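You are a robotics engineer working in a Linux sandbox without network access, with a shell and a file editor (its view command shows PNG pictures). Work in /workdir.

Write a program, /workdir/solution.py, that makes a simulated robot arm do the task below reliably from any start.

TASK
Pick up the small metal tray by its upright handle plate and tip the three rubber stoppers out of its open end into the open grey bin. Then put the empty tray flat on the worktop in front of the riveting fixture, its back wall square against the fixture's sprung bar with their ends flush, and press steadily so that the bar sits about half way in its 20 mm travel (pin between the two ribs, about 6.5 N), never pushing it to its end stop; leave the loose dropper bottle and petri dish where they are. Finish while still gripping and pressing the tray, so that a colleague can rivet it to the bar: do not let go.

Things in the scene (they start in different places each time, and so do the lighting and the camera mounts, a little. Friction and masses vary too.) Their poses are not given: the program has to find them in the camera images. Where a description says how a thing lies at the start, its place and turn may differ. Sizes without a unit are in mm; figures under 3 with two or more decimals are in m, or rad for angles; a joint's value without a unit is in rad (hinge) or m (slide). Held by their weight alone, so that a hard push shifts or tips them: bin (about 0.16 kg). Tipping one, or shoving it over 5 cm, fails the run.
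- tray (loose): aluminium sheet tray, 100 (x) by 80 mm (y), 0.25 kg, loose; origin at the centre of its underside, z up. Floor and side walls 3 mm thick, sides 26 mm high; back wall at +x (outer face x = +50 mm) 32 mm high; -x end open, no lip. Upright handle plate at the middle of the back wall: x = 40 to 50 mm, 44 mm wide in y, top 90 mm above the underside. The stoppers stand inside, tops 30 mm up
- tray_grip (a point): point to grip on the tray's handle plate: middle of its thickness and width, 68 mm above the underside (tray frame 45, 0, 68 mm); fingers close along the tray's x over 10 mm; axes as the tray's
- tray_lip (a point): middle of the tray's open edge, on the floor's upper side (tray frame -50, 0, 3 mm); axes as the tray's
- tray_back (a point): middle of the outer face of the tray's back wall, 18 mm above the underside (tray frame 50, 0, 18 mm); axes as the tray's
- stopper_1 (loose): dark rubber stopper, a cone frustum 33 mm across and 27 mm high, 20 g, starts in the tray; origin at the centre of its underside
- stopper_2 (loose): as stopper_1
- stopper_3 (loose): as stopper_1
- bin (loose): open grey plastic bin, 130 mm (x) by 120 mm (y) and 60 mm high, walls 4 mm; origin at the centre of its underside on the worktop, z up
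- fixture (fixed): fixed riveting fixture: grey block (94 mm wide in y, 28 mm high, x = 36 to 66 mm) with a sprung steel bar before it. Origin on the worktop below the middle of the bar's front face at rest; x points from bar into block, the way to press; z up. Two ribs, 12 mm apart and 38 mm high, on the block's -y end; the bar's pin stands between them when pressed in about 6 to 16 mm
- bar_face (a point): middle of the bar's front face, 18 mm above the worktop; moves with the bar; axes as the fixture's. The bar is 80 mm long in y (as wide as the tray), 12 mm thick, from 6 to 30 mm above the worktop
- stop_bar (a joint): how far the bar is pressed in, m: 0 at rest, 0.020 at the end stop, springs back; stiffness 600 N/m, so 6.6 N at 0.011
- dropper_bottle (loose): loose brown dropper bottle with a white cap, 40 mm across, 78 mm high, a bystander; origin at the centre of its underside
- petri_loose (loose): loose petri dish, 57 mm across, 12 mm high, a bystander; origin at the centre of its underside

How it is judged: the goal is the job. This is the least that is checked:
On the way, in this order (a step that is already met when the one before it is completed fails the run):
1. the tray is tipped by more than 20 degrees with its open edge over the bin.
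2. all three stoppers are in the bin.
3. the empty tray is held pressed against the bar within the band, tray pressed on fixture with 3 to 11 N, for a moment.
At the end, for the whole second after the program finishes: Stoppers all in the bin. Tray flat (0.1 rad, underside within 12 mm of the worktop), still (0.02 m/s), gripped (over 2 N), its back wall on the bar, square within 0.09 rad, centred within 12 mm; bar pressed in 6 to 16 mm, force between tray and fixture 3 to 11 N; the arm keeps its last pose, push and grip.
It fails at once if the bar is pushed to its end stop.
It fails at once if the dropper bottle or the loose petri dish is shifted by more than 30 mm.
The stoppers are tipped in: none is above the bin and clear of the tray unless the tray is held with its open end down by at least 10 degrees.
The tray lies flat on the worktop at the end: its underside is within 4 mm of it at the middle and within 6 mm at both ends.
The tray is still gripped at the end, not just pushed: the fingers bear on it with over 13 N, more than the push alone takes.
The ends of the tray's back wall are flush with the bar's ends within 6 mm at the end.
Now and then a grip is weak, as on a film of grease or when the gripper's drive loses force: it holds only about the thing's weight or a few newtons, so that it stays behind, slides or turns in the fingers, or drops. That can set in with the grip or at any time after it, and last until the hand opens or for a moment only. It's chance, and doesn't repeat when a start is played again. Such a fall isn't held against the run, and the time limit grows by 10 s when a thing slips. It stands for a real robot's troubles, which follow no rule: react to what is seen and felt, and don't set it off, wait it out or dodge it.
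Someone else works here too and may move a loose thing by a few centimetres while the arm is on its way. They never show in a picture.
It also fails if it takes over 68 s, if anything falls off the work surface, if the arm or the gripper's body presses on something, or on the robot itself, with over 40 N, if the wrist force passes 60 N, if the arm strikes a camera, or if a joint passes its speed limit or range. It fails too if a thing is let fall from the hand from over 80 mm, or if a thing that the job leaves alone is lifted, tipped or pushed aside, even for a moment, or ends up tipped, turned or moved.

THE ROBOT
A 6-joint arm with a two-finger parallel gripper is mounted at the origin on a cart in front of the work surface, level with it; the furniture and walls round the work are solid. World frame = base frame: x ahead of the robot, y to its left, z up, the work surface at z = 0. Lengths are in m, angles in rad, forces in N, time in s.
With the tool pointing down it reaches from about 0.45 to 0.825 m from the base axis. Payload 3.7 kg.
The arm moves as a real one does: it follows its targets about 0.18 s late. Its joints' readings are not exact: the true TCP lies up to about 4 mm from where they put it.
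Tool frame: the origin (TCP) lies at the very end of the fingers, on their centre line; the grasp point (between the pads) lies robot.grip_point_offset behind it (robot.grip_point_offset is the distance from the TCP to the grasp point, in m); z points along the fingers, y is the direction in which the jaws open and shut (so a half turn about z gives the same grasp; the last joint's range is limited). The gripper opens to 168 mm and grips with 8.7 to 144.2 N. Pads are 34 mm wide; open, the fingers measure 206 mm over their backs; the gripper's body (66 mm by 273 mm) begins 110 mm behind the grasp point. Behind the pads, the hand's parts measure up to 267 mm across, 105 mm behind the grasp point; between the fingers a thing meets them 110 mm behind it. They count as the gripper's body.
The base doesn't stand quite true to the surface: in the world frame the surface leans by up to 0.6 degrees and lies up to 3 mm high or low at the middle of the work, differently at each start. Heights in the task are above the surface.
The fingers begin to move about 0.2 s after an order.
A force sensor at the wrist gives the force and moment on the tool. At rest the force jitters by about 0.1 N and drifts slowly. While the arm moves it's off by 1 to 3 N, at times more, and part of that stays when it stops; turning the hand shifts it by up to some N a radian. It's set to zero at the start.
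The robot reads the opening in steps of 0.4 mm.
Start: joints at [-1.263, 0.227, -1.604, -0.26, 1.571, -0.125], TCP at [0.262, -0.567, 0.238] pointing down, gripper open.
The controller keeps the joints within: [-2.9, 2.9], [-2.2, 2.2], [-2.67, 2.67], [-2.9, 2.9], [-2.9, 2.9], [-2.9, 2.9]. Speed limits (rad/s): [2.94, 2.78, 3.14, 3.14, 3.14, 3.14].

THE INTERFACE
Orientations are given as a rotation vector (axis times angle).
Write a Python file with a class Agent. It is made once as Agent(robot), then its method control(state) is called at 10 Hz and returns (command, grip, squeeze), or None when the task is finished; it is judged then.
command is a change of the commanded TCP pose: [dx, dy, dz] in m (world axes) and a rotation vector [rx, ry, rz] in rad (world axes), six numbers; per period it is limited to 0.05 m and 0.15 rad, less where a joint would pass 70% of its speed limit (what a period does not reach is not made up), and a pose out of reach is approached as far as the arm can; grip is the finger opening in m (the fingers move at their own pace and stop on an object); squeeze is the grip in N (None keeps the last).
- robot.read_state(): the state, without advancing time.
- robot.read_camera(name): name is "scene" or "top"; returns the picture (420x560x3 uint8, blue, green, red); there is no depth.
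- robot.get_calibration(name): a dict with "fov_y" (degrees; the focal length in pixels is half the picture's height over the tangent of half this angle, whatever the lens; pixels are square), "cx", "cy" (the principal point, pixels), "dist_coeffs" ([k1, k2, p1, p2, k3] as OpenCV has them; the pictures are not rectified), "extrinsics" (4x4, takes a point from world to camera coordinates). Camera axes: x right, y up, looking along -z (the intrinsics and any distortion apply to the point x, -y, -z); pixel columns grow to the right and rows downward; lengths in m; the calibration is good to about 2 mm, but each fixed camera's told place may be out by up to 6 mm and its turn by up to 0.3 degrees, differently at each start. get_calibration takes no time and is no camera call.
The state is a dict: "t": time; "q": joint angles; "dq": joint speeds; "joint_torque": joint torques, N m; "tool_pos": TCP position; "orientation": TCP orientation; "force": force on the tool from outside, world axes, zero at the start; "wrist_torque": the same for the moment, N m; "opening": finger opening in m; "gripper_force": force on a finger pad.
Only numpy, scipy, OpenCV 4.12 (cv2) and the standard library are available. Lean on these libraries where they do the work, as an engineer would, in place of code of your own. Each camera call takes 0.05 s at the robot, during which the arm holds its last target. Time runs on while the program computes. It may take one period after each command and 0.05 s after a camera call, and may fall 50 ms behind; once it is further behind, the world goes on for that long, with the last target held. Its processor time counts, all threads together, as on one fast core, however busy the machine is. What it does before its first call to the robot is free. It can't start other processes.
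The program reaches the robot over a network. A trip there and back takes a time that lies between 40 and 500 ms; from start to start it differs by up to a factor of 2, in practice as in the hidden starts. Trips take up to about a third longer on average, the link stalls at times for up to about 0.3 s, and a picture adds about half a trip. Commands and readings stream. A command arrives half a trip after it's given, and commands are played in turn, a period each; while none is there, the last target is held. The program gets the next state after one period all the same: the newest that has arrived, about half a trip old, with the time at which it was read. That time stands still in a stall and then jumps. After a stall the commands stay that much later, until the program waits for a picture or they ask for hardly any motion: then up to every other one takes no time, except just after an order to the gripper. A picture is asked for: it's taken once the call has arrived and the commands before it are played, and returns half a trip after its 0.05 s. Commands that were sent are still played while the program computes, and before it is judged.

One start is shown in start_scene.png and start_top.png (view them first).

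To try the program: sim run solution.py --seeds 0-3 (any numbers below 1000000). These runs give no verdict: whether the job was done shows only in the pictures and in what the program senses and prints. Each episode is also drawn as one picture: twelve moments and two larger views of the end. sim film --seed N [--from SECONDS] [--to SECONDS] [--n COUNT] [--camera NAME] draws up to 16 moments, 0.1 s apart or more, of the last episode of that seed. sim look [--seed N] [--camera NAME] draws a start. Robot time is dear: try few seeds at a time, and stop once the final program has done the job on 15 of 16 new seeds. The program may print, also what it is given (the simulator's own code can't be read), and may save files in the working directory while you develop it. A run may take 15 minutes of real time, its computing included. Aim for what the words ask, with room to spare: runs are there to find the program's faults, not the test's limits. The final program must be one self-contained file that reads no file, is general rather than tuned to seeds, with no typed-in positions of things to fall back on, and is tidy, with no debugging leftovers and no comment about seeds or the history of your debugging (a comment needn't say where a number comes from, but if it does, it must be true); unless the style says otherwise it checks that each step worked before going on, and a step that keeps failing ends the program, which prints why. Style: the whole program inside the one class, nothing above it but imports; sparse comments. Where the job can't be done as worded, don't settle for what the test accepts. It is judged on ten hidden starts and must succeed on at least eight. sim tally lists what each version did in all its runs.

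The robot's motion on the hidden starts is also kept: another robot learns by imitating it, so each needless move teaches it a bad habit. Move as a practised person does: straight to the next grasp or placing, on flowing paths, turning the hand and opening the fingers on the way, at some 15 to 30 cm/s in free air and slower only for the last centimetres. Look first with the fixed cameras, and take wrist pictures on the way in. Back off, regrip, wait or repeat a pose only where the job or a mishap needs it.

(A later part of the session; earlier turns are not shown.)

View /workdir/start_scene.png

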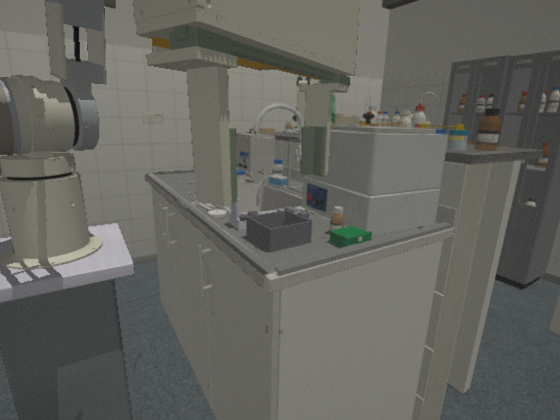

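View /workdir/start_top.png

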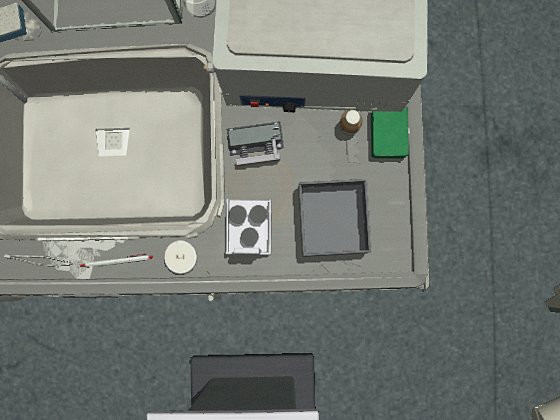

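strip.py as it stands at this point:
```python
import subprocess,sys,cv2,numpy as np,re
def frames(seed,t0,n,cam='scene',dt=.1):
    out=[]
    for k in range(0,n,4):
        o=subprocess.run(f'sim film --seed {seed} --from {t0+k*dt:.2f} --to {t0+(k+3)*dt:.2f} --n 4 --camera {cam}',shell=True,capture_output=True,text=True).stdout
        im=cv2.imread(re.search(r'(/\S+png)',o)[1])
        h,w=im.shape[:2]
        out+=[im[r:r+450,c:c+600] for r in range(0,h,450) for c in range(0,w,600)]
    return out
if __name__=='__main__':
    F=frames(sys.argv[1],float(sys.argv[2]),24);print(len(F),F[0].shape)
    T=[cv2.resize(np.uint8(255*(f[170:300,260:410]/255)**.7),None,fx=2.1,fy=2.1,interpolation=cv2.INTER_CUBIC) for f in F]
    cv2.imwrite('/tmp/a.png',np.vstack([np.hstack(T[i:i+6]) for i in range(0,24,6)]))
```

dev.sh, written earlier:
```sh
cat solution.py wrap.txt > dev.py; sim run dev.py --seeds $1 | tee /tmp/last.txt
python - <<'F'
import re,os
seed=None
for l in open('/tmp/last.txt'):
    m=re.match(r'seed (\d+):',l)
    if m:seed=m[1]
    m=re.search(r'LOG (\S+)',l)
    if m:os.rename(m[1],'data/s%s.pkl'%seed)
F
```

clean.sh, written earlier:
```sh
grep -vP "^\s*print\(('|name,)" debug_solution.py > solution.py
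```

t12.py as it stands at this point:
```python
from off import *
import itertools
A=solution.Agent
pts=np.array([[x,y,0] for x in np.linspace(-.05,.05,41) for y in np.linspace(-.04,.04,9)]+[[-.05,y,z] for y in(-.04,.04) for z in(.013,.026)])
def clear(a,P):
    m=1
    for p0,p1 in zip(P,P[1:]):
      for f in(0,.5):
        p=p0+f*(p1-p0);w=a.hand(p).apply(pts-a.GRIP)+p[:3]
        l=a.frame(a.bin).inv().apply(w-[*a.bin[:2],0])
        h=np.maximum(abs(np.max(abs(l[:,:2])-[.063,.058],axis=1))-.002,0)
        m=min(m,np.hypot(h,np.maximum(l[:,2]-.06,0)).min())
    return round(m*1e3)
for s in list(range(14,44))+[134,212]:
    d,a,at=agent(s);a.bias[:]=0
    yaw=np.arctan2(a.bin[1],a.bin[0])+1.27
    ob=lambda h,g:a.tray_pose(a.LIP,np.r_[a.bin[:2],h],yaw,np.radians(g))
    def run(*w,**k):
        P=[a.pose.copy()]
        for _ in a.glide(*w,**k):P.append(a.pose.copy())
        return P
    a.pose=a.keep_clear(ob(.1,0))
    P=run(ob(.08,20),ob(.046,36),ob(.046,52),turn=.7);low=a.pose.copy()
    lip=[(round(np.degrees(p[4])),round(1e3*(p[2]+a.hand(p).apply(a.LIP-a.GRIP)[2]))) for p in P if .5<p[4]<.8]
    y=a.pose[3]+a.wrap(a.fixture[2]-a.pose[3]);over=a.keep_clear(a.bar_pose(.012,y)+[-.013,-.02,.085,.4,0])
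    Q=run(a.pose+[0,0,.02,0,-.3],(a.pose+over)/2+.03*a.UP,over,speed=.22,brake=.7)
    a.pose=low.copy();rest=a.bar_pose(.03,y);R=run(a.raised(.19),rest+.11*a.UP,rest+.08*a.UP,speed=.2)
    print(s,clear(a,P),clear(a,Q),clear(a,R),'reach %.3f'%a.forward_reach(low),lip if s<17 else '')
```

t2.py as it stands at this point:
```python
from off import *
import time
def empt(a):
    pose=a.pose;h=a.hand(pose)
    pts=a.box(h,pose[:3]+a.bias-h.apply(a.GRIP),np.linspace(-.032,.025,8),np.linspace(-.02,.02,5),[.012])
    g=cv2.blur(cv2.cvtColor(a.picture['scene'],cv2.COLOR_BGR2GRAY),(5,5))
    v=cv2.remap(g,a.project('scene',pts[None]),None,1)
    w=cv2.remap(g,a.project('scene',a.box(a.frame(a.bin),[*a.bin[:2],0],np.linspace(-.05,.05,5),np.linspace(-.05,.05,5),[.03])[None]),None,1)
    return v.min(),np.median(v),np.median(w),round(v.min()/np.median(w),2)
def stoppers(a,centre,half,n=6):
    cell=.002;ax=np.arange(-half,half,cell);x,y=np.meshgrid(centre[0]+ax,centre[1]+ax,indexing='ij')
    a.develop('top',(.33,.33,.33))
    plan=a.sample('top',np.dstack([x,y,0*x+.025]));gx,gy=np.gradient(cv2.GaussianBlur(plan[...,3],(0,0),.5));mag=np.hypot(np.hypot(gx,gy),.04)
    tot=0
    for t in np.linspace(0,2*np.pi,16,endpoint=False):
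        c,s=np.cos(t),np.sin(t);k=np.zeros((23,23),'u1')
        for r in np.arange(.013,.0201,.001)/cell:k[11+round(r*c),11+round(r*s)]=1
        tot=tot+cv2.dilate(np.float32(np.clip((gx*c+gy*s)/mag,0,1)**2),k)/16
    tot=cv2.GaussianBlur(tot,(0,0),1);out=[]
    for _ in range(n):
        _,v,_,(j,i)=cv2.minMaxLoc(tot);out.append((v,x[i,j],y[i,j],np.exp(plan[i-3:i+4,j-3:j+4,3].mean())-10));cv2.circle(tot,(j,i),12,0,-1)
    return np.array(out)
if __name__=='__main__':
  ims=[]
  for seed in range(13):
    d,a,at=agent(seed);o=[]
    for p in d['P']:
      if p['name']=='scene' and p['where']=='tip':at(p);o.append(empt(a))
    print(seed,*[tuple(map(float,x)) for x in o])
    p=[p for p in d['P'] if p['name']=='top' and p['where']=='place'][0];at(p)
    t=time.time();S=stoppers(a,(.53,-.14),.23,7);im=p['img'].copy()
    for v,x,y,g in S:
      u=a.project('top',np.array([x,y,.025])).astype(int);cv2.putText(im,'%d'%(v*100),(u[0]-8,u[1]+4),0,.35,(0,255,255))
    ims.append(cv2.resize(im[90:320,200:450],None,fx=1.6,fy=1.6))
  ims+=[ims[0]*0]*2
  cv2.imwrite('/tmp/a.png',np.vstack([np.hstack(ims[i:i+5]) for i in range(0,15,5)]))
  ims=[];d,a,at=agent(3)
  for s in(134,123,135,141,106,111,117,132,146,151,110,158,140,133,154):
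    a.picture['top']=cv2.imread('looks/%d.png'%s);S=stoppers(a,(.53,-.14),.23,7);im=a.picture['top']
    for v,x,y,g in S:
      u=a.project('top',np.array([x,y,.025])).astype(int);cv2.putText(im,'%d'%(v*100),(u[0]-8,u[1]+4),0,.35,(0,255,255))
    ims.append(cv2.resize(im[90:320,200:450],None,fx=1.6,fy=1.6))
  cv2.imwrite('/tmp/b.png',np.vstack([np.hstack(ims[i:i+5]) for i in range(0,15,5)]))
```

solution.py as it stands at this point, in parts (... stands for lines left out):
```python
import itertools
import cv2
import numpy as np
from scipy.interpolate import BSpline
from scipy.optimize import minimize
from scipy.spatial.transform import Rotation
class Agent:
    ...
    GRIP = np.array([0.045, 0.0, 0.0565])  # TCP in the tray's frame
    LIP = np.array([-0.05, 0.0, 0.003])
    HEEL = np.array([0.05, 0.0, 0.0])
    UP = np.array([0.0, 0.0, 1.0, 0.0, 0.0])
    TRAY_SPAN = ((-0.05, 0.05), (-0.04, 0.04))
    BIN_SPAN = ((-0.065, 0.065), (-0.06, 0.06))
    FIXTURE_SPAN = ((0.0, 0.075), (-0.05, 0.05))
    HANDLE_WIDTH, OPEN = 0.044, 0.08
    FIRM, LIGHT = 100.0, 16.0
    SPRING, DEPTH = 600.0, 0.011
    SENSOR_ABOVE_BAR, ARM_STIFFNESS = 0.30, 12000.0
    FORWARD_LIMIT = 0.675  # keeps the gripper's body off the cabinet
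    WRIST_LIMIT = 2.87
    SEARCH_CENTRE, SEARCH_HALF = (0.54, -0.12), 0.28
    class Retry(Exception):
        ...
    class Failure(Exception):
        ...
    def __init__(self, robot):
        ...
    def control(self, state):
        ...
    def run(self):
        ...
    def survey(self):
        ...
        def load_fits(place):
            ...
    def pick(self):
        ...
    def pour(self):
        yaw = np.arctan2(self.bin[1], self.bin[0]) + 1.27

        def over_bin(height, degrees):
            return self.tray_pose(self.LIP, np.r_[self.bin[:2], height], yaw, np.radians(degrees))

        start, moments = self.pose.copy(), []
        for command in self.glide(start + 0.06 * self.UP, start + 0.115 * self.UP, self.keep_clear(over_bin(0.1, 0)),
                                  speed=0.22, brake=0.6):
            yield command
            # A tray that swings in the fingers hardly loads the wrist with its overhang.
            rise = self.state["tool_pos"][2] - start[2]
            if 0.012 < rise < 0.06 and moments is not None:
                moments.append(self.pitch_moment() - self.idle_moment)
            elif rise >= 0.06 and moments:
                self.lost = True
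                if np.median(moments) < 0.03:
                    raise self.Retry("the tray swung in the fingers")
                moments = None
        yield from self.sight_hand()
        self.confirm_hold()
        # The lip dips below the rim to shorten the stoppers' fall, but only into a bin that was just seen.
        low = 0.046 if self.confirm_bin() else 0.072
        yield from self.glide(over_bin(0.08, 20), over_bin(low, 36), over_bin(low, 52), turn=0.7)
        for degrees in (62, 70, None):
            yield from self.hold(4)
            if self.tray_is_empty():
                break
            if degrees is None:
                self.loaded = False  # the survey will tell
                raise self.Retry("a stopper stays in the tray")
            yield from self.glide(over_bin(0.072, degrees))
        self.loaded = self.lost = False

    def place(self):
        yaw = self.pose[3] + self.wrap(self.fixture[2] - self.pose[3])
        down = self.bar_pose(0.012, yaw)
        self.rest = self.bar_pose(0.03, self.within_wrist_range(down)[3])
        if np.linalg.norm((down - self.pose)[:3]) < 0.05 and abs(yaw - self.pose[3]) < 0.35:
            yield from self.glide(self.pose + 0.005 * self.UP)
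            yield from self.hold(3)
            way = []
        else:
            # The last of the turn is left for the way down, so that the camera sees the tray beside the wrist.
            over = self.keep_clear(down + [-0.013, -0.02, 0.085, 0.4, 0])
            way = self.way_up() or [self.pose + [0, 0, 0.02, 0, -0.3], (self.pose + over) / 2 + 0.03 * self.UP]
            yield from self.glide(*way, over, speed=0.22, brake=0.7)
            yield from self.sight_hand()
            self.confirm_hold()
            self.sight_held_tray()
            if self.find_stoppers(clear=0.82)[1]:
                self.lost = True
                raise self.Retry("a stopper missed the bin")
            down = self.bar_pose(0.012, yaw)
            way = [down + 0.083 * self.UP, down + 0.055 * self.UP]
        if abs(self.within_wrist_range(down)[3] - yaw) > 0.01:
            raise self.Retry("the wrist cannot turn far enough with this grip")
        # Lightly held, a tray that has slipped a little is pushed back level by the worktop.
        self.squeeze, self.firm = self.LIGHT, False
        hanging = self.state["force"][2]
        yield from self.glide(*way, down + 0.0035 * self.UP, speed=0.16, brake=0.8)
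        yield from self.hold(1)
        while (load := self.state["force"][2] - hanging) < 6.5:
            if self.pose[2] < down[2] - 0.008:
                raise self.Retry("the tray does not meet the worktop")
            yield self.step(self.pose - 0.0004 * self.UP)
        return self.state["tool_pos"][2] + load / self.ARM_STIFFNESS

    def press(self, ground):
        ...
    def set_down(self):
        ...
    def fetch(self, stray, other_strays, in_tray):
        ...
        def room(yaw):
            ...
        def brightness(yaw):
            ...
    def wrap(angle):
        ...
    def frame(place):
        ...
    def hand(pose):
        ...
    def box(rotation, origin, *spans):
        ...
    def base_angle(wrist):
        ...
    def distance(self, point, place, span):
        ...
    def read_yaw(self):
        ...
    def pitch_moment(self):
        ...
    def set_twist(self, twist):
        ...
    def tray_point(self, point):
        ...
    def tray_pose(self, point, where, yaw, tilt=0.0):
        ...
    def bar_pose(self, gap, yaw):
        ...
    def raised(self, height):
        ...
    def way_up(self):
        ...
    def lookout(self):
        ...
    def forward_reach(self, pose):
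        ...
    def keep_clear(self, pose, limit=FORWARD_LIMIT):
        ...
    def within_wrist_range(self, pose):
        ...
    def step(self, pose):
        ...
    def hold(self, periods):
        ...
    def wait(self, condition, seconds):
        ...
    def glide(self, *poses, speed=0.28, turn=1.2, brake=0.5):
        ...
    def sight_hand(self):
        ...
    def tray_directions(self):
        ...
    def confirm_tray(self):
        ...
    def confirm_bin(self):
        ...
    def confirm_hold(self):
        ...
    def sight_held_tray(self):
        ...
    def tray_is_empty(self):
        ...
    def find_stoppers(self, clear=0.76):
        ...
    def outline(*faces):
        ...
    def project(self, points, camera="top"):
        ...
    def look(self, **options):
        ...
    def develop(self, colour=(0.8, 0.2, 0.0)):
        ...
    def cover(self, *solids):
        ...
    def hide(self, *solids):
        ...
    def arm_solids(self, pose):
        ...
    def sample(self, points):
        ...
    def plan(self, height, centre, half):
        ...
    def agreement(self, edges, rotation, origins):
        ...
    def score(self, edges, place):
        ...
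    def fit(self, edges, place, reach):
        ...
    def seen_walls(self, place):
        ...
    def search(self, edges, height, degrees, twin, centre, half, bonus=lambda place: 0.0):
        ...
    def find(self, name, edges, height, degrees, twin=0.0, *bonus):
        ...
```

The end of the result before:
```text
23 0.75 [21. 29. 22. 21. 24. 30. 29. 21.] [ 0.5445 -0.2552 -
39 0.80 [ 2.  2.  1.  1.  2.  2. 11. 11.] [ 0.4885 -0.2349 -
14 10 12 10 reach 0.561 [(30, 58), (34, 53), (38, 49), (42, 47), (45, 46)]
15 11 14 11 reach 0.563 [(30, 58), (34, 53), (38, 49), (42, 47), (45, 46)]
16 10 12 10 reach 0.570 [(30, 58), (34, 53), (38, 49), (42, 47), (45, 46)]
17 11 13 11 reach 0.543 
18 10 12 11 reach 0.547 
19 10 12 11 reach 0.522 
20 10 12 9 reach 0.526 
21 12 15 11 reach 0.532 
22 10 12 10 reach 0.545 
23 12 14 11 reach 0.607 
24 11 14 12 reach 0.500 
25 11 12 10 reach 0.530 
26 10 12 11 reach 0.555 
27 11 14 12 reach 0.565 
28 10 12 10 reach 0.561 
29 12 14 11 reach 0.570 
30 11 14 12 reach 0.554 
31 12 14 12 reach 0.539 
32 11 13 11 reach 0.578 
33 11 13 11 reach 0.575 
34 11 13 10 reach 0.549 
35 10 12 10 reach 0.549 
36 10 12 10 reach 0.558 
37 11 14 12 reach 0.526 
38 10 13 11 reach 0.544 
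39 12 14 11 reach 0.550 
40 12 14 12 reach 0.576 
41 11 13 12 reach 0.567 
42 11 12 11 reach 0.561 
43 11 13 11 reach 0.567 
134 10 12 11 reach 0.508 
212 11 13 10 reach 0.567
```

```bash
cd /workdir && bash dev.sh 40,212 | grep -v drawn; sim tally | tail -1; python strip.py 212 9.0
```

View /tmp/a.png

```text
seed 40: ran (24.47 s, 0.84 s of it while the program computed)
  peaks (forces smoothed over 0.04 s; joint_speed as a share of its limit): {'wrist_N': 10.17, 'joint_speed': 0.39}
  printed:
    bin 0.95 [ 0.5129 -0.2399 -0.0524]
    fixture 0.87 [ 0.5915 -0.0536 -0.1731]
    stoppers [(0.94, False), (0.94, False), (0.91, False)]
    tray 0.84 [ 0.4753 -0.0956 -1.507 ]
    hand 3.6 0.91 [-0.0061 -0.0028 -0.0114]
    tray [0.71 0.78] [-0.     -0.001   0.0024]
    lift [0.109 0.084 0.075]
    hand 8.7 0.89 [-0.007  -0.0039 -0.008 ]
    hold -2 0.8 0.8 0.63
    empty 1.5942028985507246
    hand 13.5 0.62 [-0.0083 -0.0025 -0.0065]
    hold -6 0.83 0.83 0.58
    held 0.83 -0.0043
    stoppers [(0.82, True), (0.8, True), (0.73, True)]
    ground 0.05707943569157194 8.070731195504074
    press -0.005218027781462187 0.00459995048181802
    Done: pressing with 6.2 N
    END t 19.4 F [-6.1696 -0.0958  0.4175]
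    AUDIT 0.72 heel mm [ 0.9 -0.1] yaw 0.001
    LOG data/r_72696850550.pkl
seed 212: ran (25.87 s, 0.81 s of it while the program computed)
  peaks (forces smoothed over 0.04 s; joint_speed as a share of its limit): {'wrist_N': 14.26, 'joint_speed': 0.32}
  printed:
    bin 0.91 [ 0.512  -0.2795  0.0325]
    fixture 0.84 [ 0.5748 -0.1219  0.1077]
    stoppers [(0.87, False), (0.84, False), (0.79, False)]
    tray 0.84 [ 0.4513 -0.0825  0.6254]
    hand 4.3 0.94 [ 0.0013 -0.0002 -0.0085]
    tray [0.78 0.53] [0.0008 0.0005 0.0065]
    lift [0.118 0.1   0.102]
    hand 8.4 0.9 [ 0.0004  0.0012 -0.008 ]
    hold -4 0.82 0.82 0.46
    empty 1.391304347826087
    hand 13.1 0.95 [ 0.0009  0.0002 -0.0054]
    hold 2 0.86 0.86 0.65
    held 0.87 -0.0039
    stoppers [(0.75, False), (0.72, True)]
    ground 0.05876287250191995 10.538380389984919
    press 0.041421478172743775 0.0009538860550350296
    Done: pressing with 6.2 N
    END t 20.9 F [-7.2637 -0.8168  0.8032]
    AUDIT 0.75 heel mm [-1.   0.6] yaw 0.011
    LOG data/r_71443295804.pkl
2 run
The program as it stands hasn't run.
24 (450, 600, 3)
```

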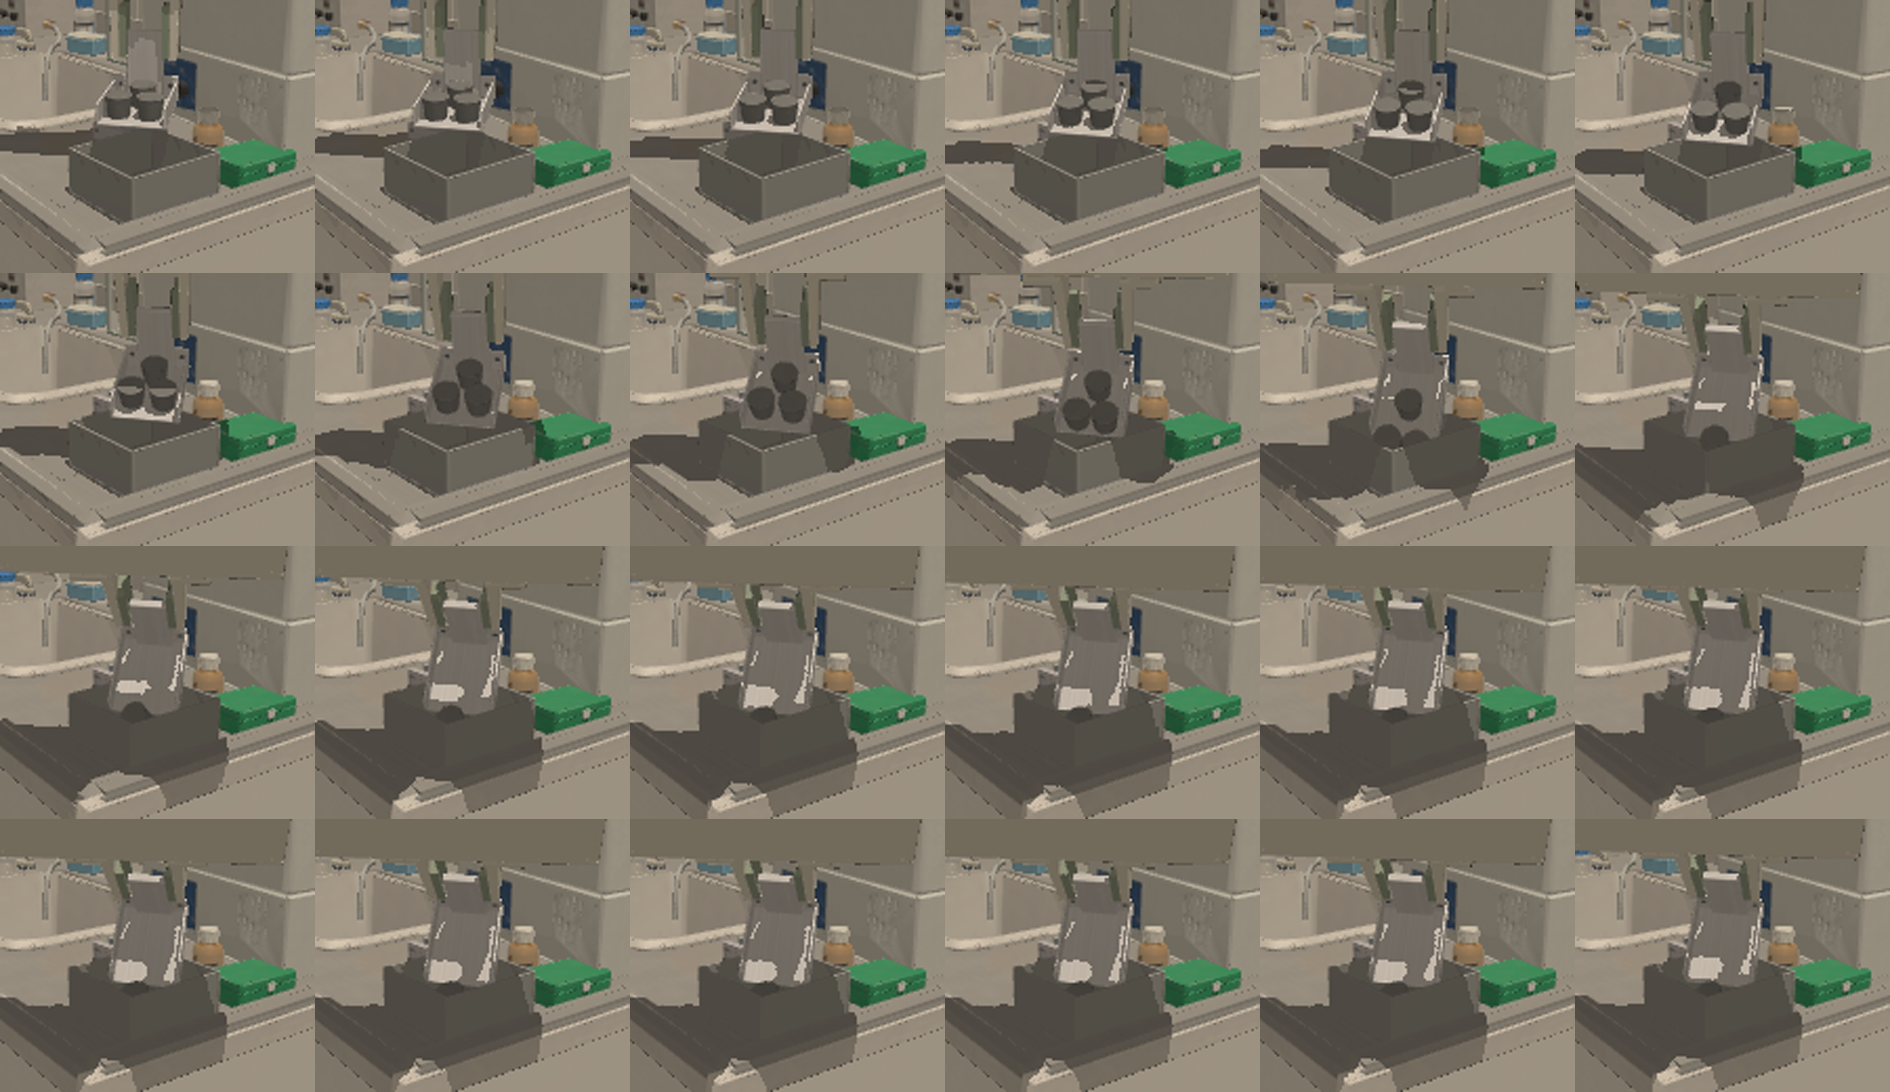

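```bash
cd /workdir && sim tally | tail -2; cat > ends.py <<'E'
import cv2,glob,numpy as np,sys,os
T=[]
for s in sys.argv[1:]:
    f=max(glob.glob(f'pics/film_*_{s}.png'),key=os.path.getmtime);im=cv2.imread(f)
    t=cv2.resize(im[790:1010,200:450],None,fx=1.5,fy=1.5,interpolation=cv2.INTER_CUBIC)
    u=cv2.resize(im[875:975,865:1015],None,fx=2.5,fy=2.5,interpolation=cv2.INTER_CUBIC)
    t=np.uint8(255*(np.vstack([t,u])/255)**.65)
    cv2.putText(t,str(s),(5,22),0,.8,(0,255,255),2);T.append(t)
while len(T)%4:T.append(T[0]*0)
cv2.imwrite('/tmp/a.png',np.vstack([np.hstack(T[i:i+4]) for i in range(0,len(T),4)]))
E
python ends.py 40 212
```

View /tmp/a.png

```text
version 21, dev.py: 2 runs, on seeds 40,212; peak wrist force 14 N, highest fall 32 mm, largest shift of a thing to be left alone 0 mm
The program as it stands hasn't run.
```

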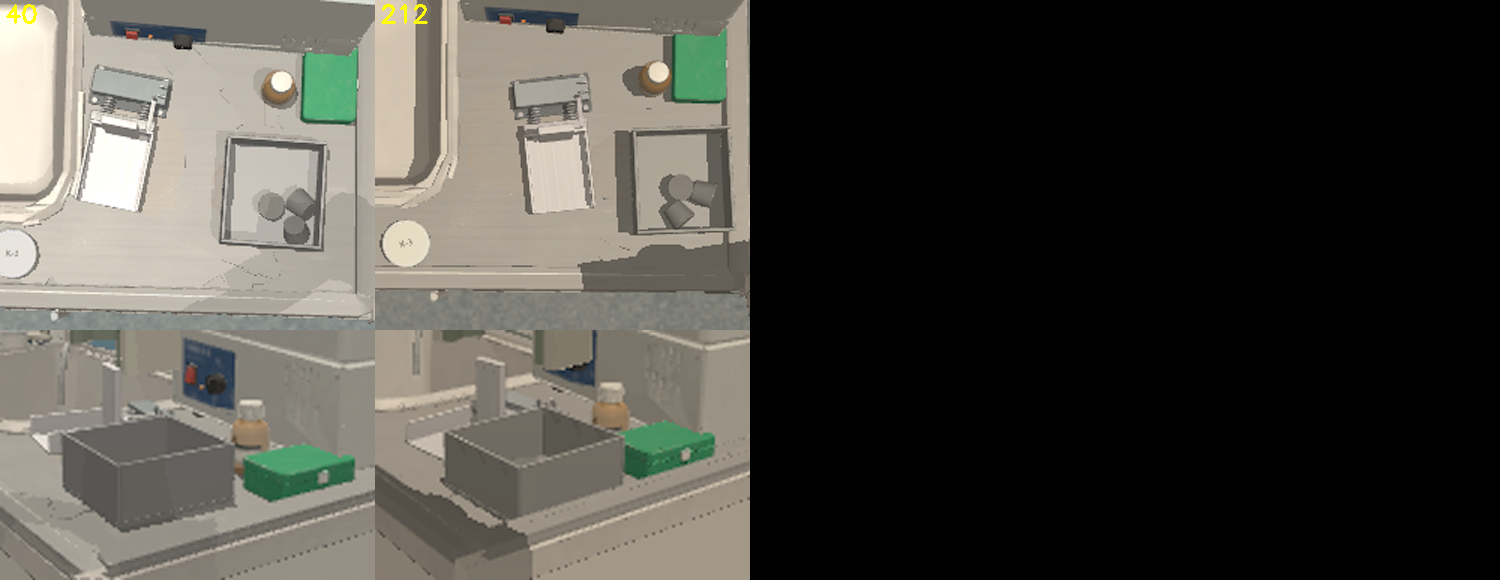

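```bash
cd /workdir && python - <<'E'
s=open('debug_solution.py').read()
def rep(a,b):
    global s
    assert s.count(a)==1,a
    s=s.replace(a,b)
rep("over_bin(low, 36), over_bin(low, 52), turn=0.7)","over_bin(low, 35), over_bin(low, 50), over_bin(0.072, 52), turn=0.6)")
rep("[self.pose + [0, 0, 0.02, 0, -0.3], (self.pose + over)","[(self.pose + over)")
open('debug_solution.py','w').write(s)
t=open('t12.py').read().replace("ob(.046,36),ob(.046,52),turn=.7","ob(.046,35),ob(.046,50),ob(.072,52),turn=.6").replace("a.pose+[0,0,.02,0,-.3],","").replace(".5<p[4]<.8",".5<p[4]")
open('t12.py','w').write(t)
E
bash clean.sh; python t12.py | head -8; awk 'length>120' solution.py; sed -n 154,190p solution.py
```

```text
14 9 21 22 reach 0.561 [(29, 60), (32, 54), (35, 49), (38, 46), (42, 45), (45, 46), (48, 50), (50, 56), (51, 63), (52, 69), (52, 72)]
15 10 17 23 reach 0.563 [(29, 60), (32, 54), (35, 49), (38, 46), (42, 45), (45, 46), (48, 50), (50, 56), (51, 63), (52, 69), (52, 72)]
16 9 18 22 reach 0.570 [(29, 60), (32, 54), (35, 49), (38, 46), (42, 45), (45, 46), (48, 50), (50, 56), (51, 63), (52, 69), (52, 72)]
17 9 17 23 reach 0.543 
18 9 16 22 reach 0.547 
19 9 14 23 reach 0.522 
20 9 21 22 reach 0.526 
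21 10 23 24 reach 0.532 
    def pour(self):
        yaw = np.arctan2(self.bin[1], self.bin[0]) + 1.27

        def over_bin(height, degrees):
            return self.tray_pose(self.LIP, np.r_[self.bin[:2], height], yaw, np.radians(degrees))

        start, moments = self.pose.copy(), []
        for command in self.glide(start + 0.06 * self.UP, start + 0.115 * self.UP, self.keep_clear(over_bin(0.1, 0)),
                                  speed=0.22, brake=0.6):
            yield command
            # A tray that swings in the fingers hardly loads the wrist with its overhang.
            rise = self.state["tool_pos"][2] - start[2]
            if 0.012 < rise < 0.06 and moments is not None:
                moments.append(self.pitch_moment() - self.idle_moment)
            elif rise >= 0.06 and moments:
                self.lost = True
                if np.median(moments) < 0.03:
                    raise self.Retry("the tray swung in the fingers")
                moments = None
        yield from self.sight_hand()
        self.confirm_hold()
        # The lip dips below the rim to shorten the stoppers' fall, but only into a bin that was just seen.
        low = 0.046 if self.confirm_bin() else 0.072
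        yield from self.glide(over_bin(0.08, 20), over_bin(low, 35), over_bin(low, 50), over_bin(0.072, 52), turn=0.6)
        for degrees in (62, 70, None):
            yield from self.hold(4)
            if self.tray_is_empty():
                break
            if degrees is None:
                self.loaded = False  # the survey will tell
                raise self.Retry("a stopper stays in the tray")
            yield from self.glide(over_bin(0.072, degrees))
        self.loaded = self.lost = False

    def place(self):
        yaw = self.pose[3] + self.wrap(self.fixture[2] - self.pose[3])
        down = self.bar_pose(0.012, yaw)
```

```bash
cd /workdir && sim run solution.py --seeds 300-307 | grep -v -e drawn -e printed: | sed 's/(forces smoothed[^)]*)//'; sim tally | tail -1; python ends.py 300 301 302 303 304 305 306 307
```

View /tmp/a.png

```text
seed 300: ran (20.46 s, 0.86 s of it while the program computed)
  peaks : {'wrist_N': 12.78, 'joint_speed': 0.38}; upsets: ['bin was moved 15 mm at 2.3 s']
    Done: pressing with 6.3 N
seed 301: ran (31.62 s, 0.9 s of it while the program computed)
  peaks : {'wrist_N': 15.56, 'joint_speed': 0.31}; upsets: ['bin was moved 23 mm at 2.8 s']
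    Again at 19.4 s: the tray does not meet the worktop
    Done: pressing with 6.2 N
seed 302: ran (20.47 s, 0.88 s of it while the program computed)
  peaks : {'wrist_N': 10.41, 'joint_speed': 0.37}; upsets: ['bin was moved 35 mm at 2.2 s']
    Done: pressing with 6.3 N
seed 303: ran (20.42 s, 0.78 s of it while the program computed)
  peaks : {'wrist_N': 12.05, 'joint_speed': 0.38}
    Done: pressing with 6.2 N
seed 304: ran (20.2 s, 0.78 s of it while the program computed)
  peaks : {'wrist_N': 10.94, 'joint_speed': 0.34}
    Done: pressing with 6.2 N
seed 305: ran (23.09 s, 0.86 s of it while the program computed)
  peaks : {'wrist_N': 9.17, 'joint_speed': 0.45}; upsets: ['bin was moved 32 mm at 2.1 s']
    Done: pressing with 6.1 N
seed 306: ran (32.3 s, 1.27 s of it while the program computed)
  peaks : {'wrist_N': 8.19, 'joint_speed': 0.38}; upsets: ['bin was moved 31 mm at 2.2 s']
    Again at 6.9 s: the tray swung in the fingers
    Done: pressing with 6.2 N
seed 307: ran (22.02 s, 0.8 s of it while the program computed)
  peaks : {'wrist_N': 12.18, 'joint_speed': 0.33}
    Done: pressing with 6.1 N
8 run
version 22, solution.py as it stands: 8 runs, on seeds 300-307; peak wrist force 16 N, highest fall 46 mm, largest shift of a thing to be left alone 0 mm
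```

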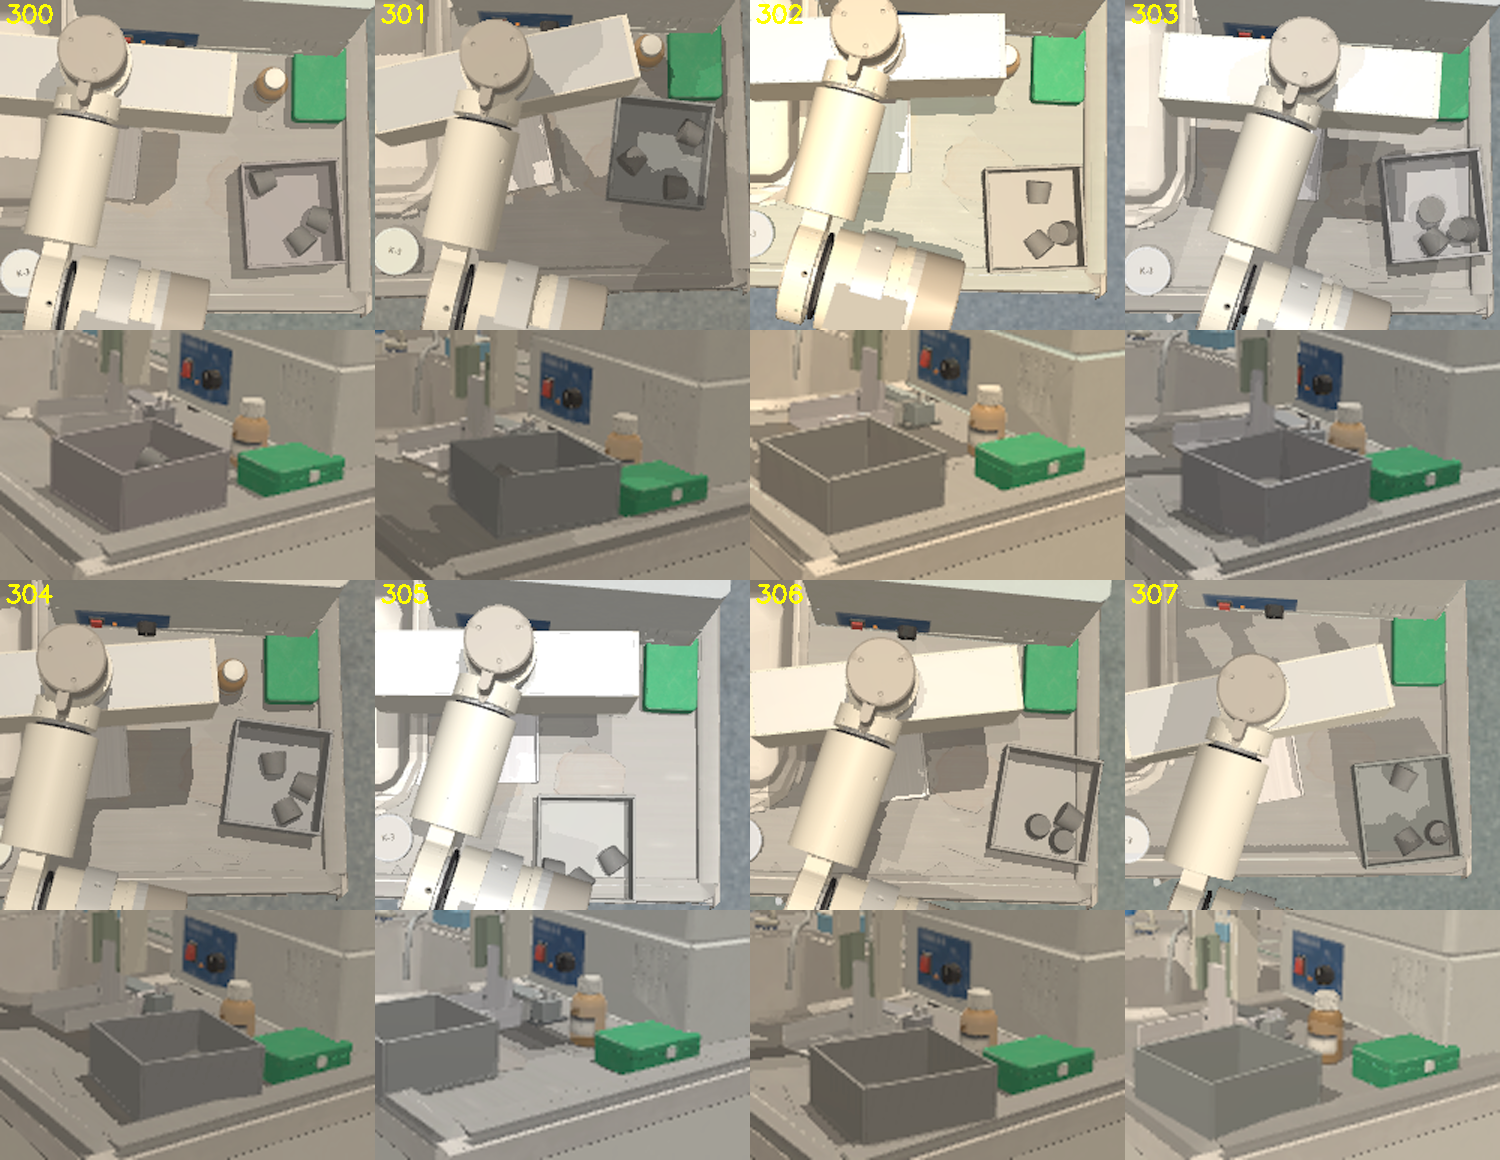

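```bash
cd /workdir && python - <<'E'
from strip import *
rows=[]
for s,t,dt in((301,8.6,.5),(301,14.4,.8),(306,5.2,.4)):
    F=frames(s,t,8,dt=dt)
    r=np.hstack([cv2.resize(np.uint8(255*(f[165:285,245:365]/255)**.7),None,fx=2,fy=2,interpolation=cv2.INTER_CUBIC) for f in F])
    cv2.putText(r,f'{s} {t:.1f} +{dt}',(5,20),0,.6,(0,255,255),2);rows.append(r)
cv2.imwrite('/tmp/b.png',np.vstack(rows))
E
sim run solution.py --seeds 308-315 | grep -v -e drawn -e printed: | sed 's/(forces smoothed[^)]*)//'; sim tally | tail -1; python ends.py 308 309 310 311 312 313 314 315
```

View /tmp/b.png

View /tmp/a.png

```text
seed 308: ran (20.03 s, 0.88 s of it while the program computed)
  peaks : {'wrist_N': 12.9, 'joint_speed': 0.38}; upsets: ['bin was moved 21 mm at 2.1 s']
    Done: pressing with 6.1 N
seed 309: ran (21.89 s, 0.78 s of it while the program computed)
  peaks : {'wrist_N': 11.19, 'joint_speed': 0.4}
    Done: pressing with 6.2 N
seed 310: ran (21.1 s, 0.78 s of it while the program computed)
  peaks : {'wrist_N': 12.84, 'joint_speed': 0.37}
    Done: pressing with 6.1 N
seed 311: ran (20.86 s, 1.11 s of it while the program computed)
  peaks : {'wrist_N': 10.73, 'joint_speed': 0.37}
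    Done: pressing with 6.2 N
seed 312: ran (21.32 s, 0.9 s of it while the program computed)
  peaks : {'wrist_N': 11.95, 'joint_speed': 0.35}; upsets: ['bin was moved 31 mm at 2.6 s']
    Done: pressing with 6.3 N
seed 313: ran (20.14 s, 0.91 s of it while the program computed)
  peaks : {'wrist_N': 12.32, 'joint_speed': 0.37}; upsets: ['bin was moved 16 mm at 1.9 s']
    Done: pressing with 6.2 N
seed 314: ran (20.51 s, 0.92 s of it while the program computed)
  peaks : {'wrist_N': 9.6, 'joint_speed': 0.38}; upsets: ['bin was moved 18 mm at 2.0 s']
    Done: pressing with 6.3 N
seed 315: ran (19.91 s, 0.77 s of it while the program computed)
  peaks : {'wrist_N': 12.27, 'joint_speed': 0.36}
    Done: pressing with 6.2 N
8 run
version 22, solution.py as it stands: 16 runs, on seeds 300-315; peak wrist force 16 N, highest fall 46 mm, largest shift of a thing to be left alone 0 mm
```

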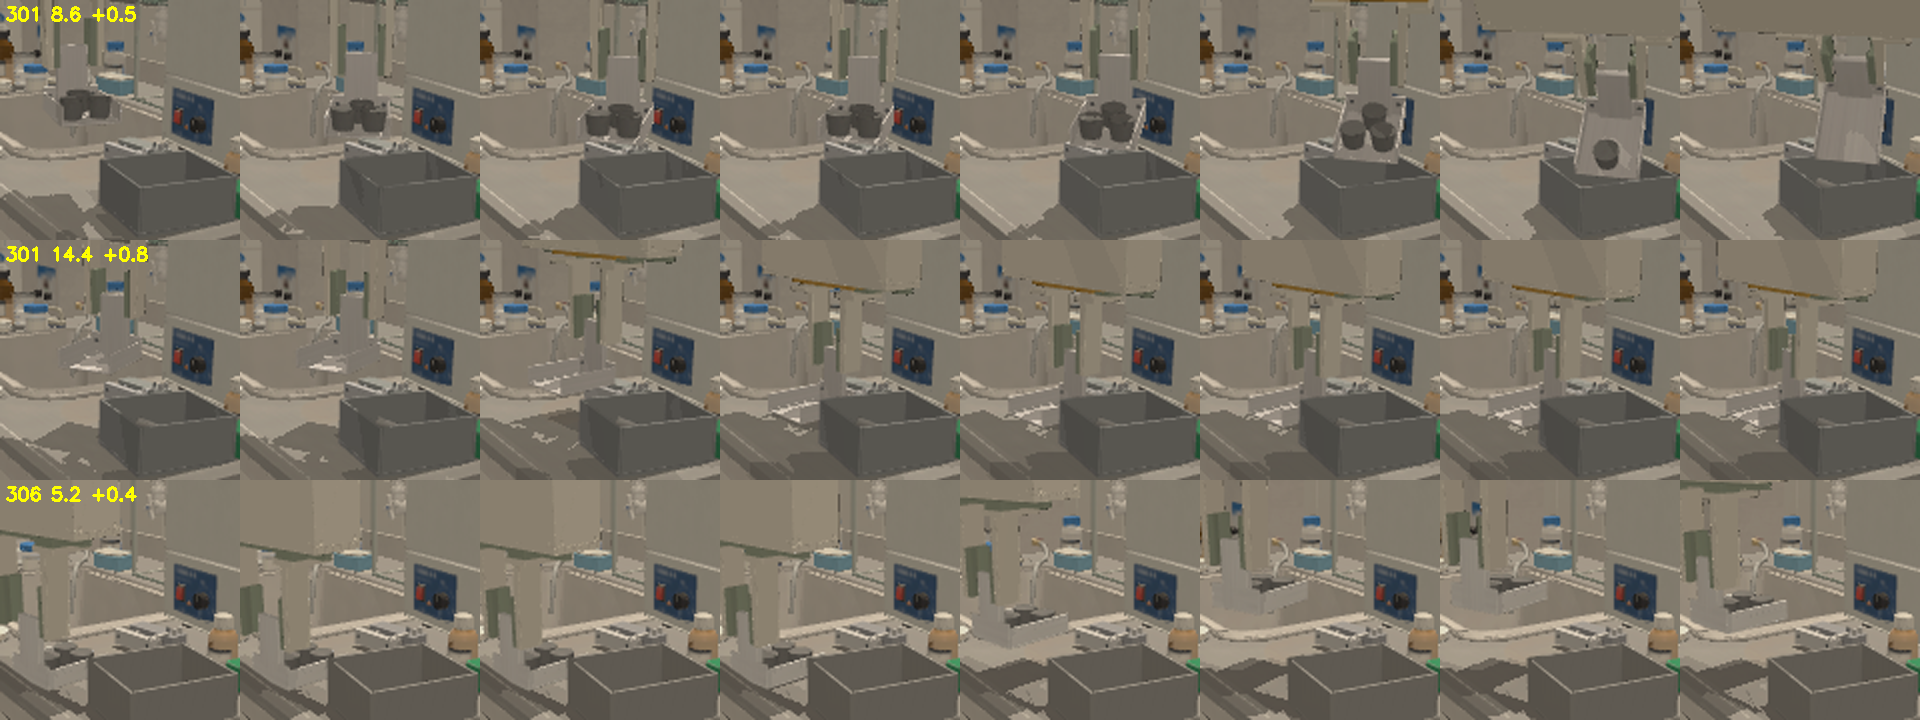

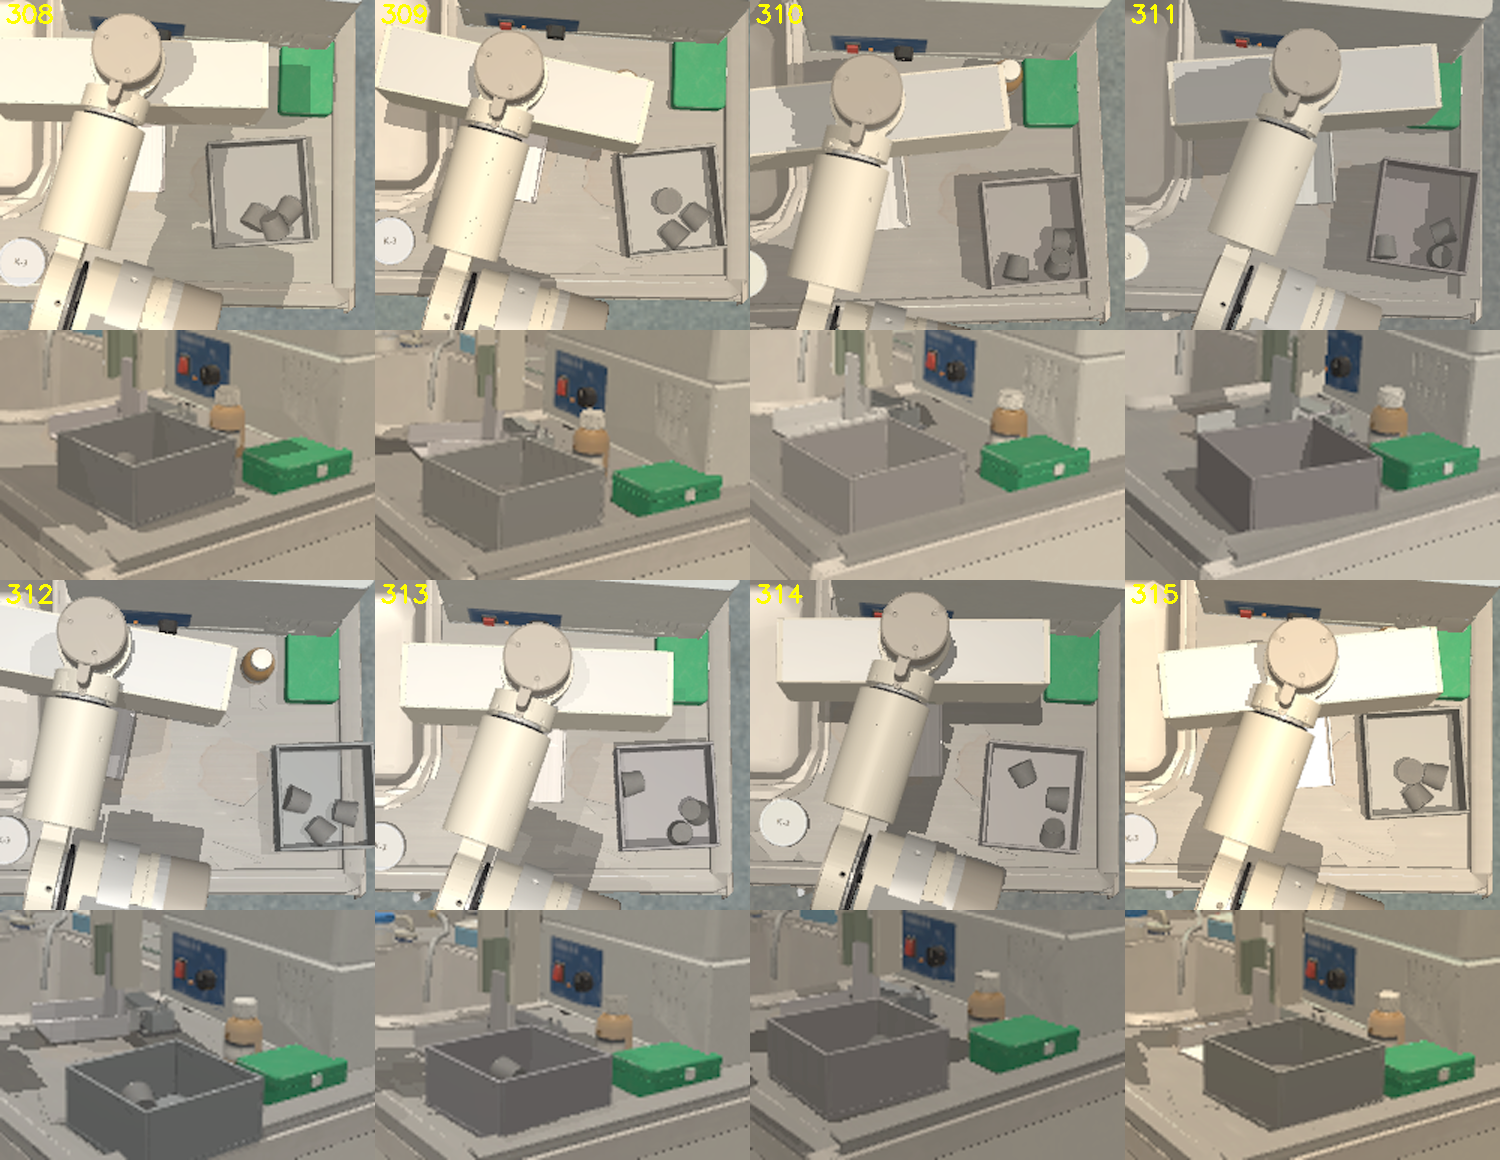

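```bash
cd /workdir && grep -nE "print\(|open\(|seed|^[a-z#]" solution.py; sim tally | tail -1
```

```text
1:import itertools
3:import cv2
4:import numpy as np
5:from scipy.interpolate import BSpline
6:from scipy.optimize import minimize
7:from scipy.spatial.transform import Rotation
10:class Agent:
74:            print("Stopped:", reason)
94:                print(f"Again at {self.state['t']:.1f} s: {reason}")
259:        print(f"Done: pressing with {push:.1f} N")
version 22, solution.py as it stands: 16 runs, on seeds 300-315; peak wrist force 16 N, highest fall 46 mm, largest shift of a thing to be left alone 0 mm
```

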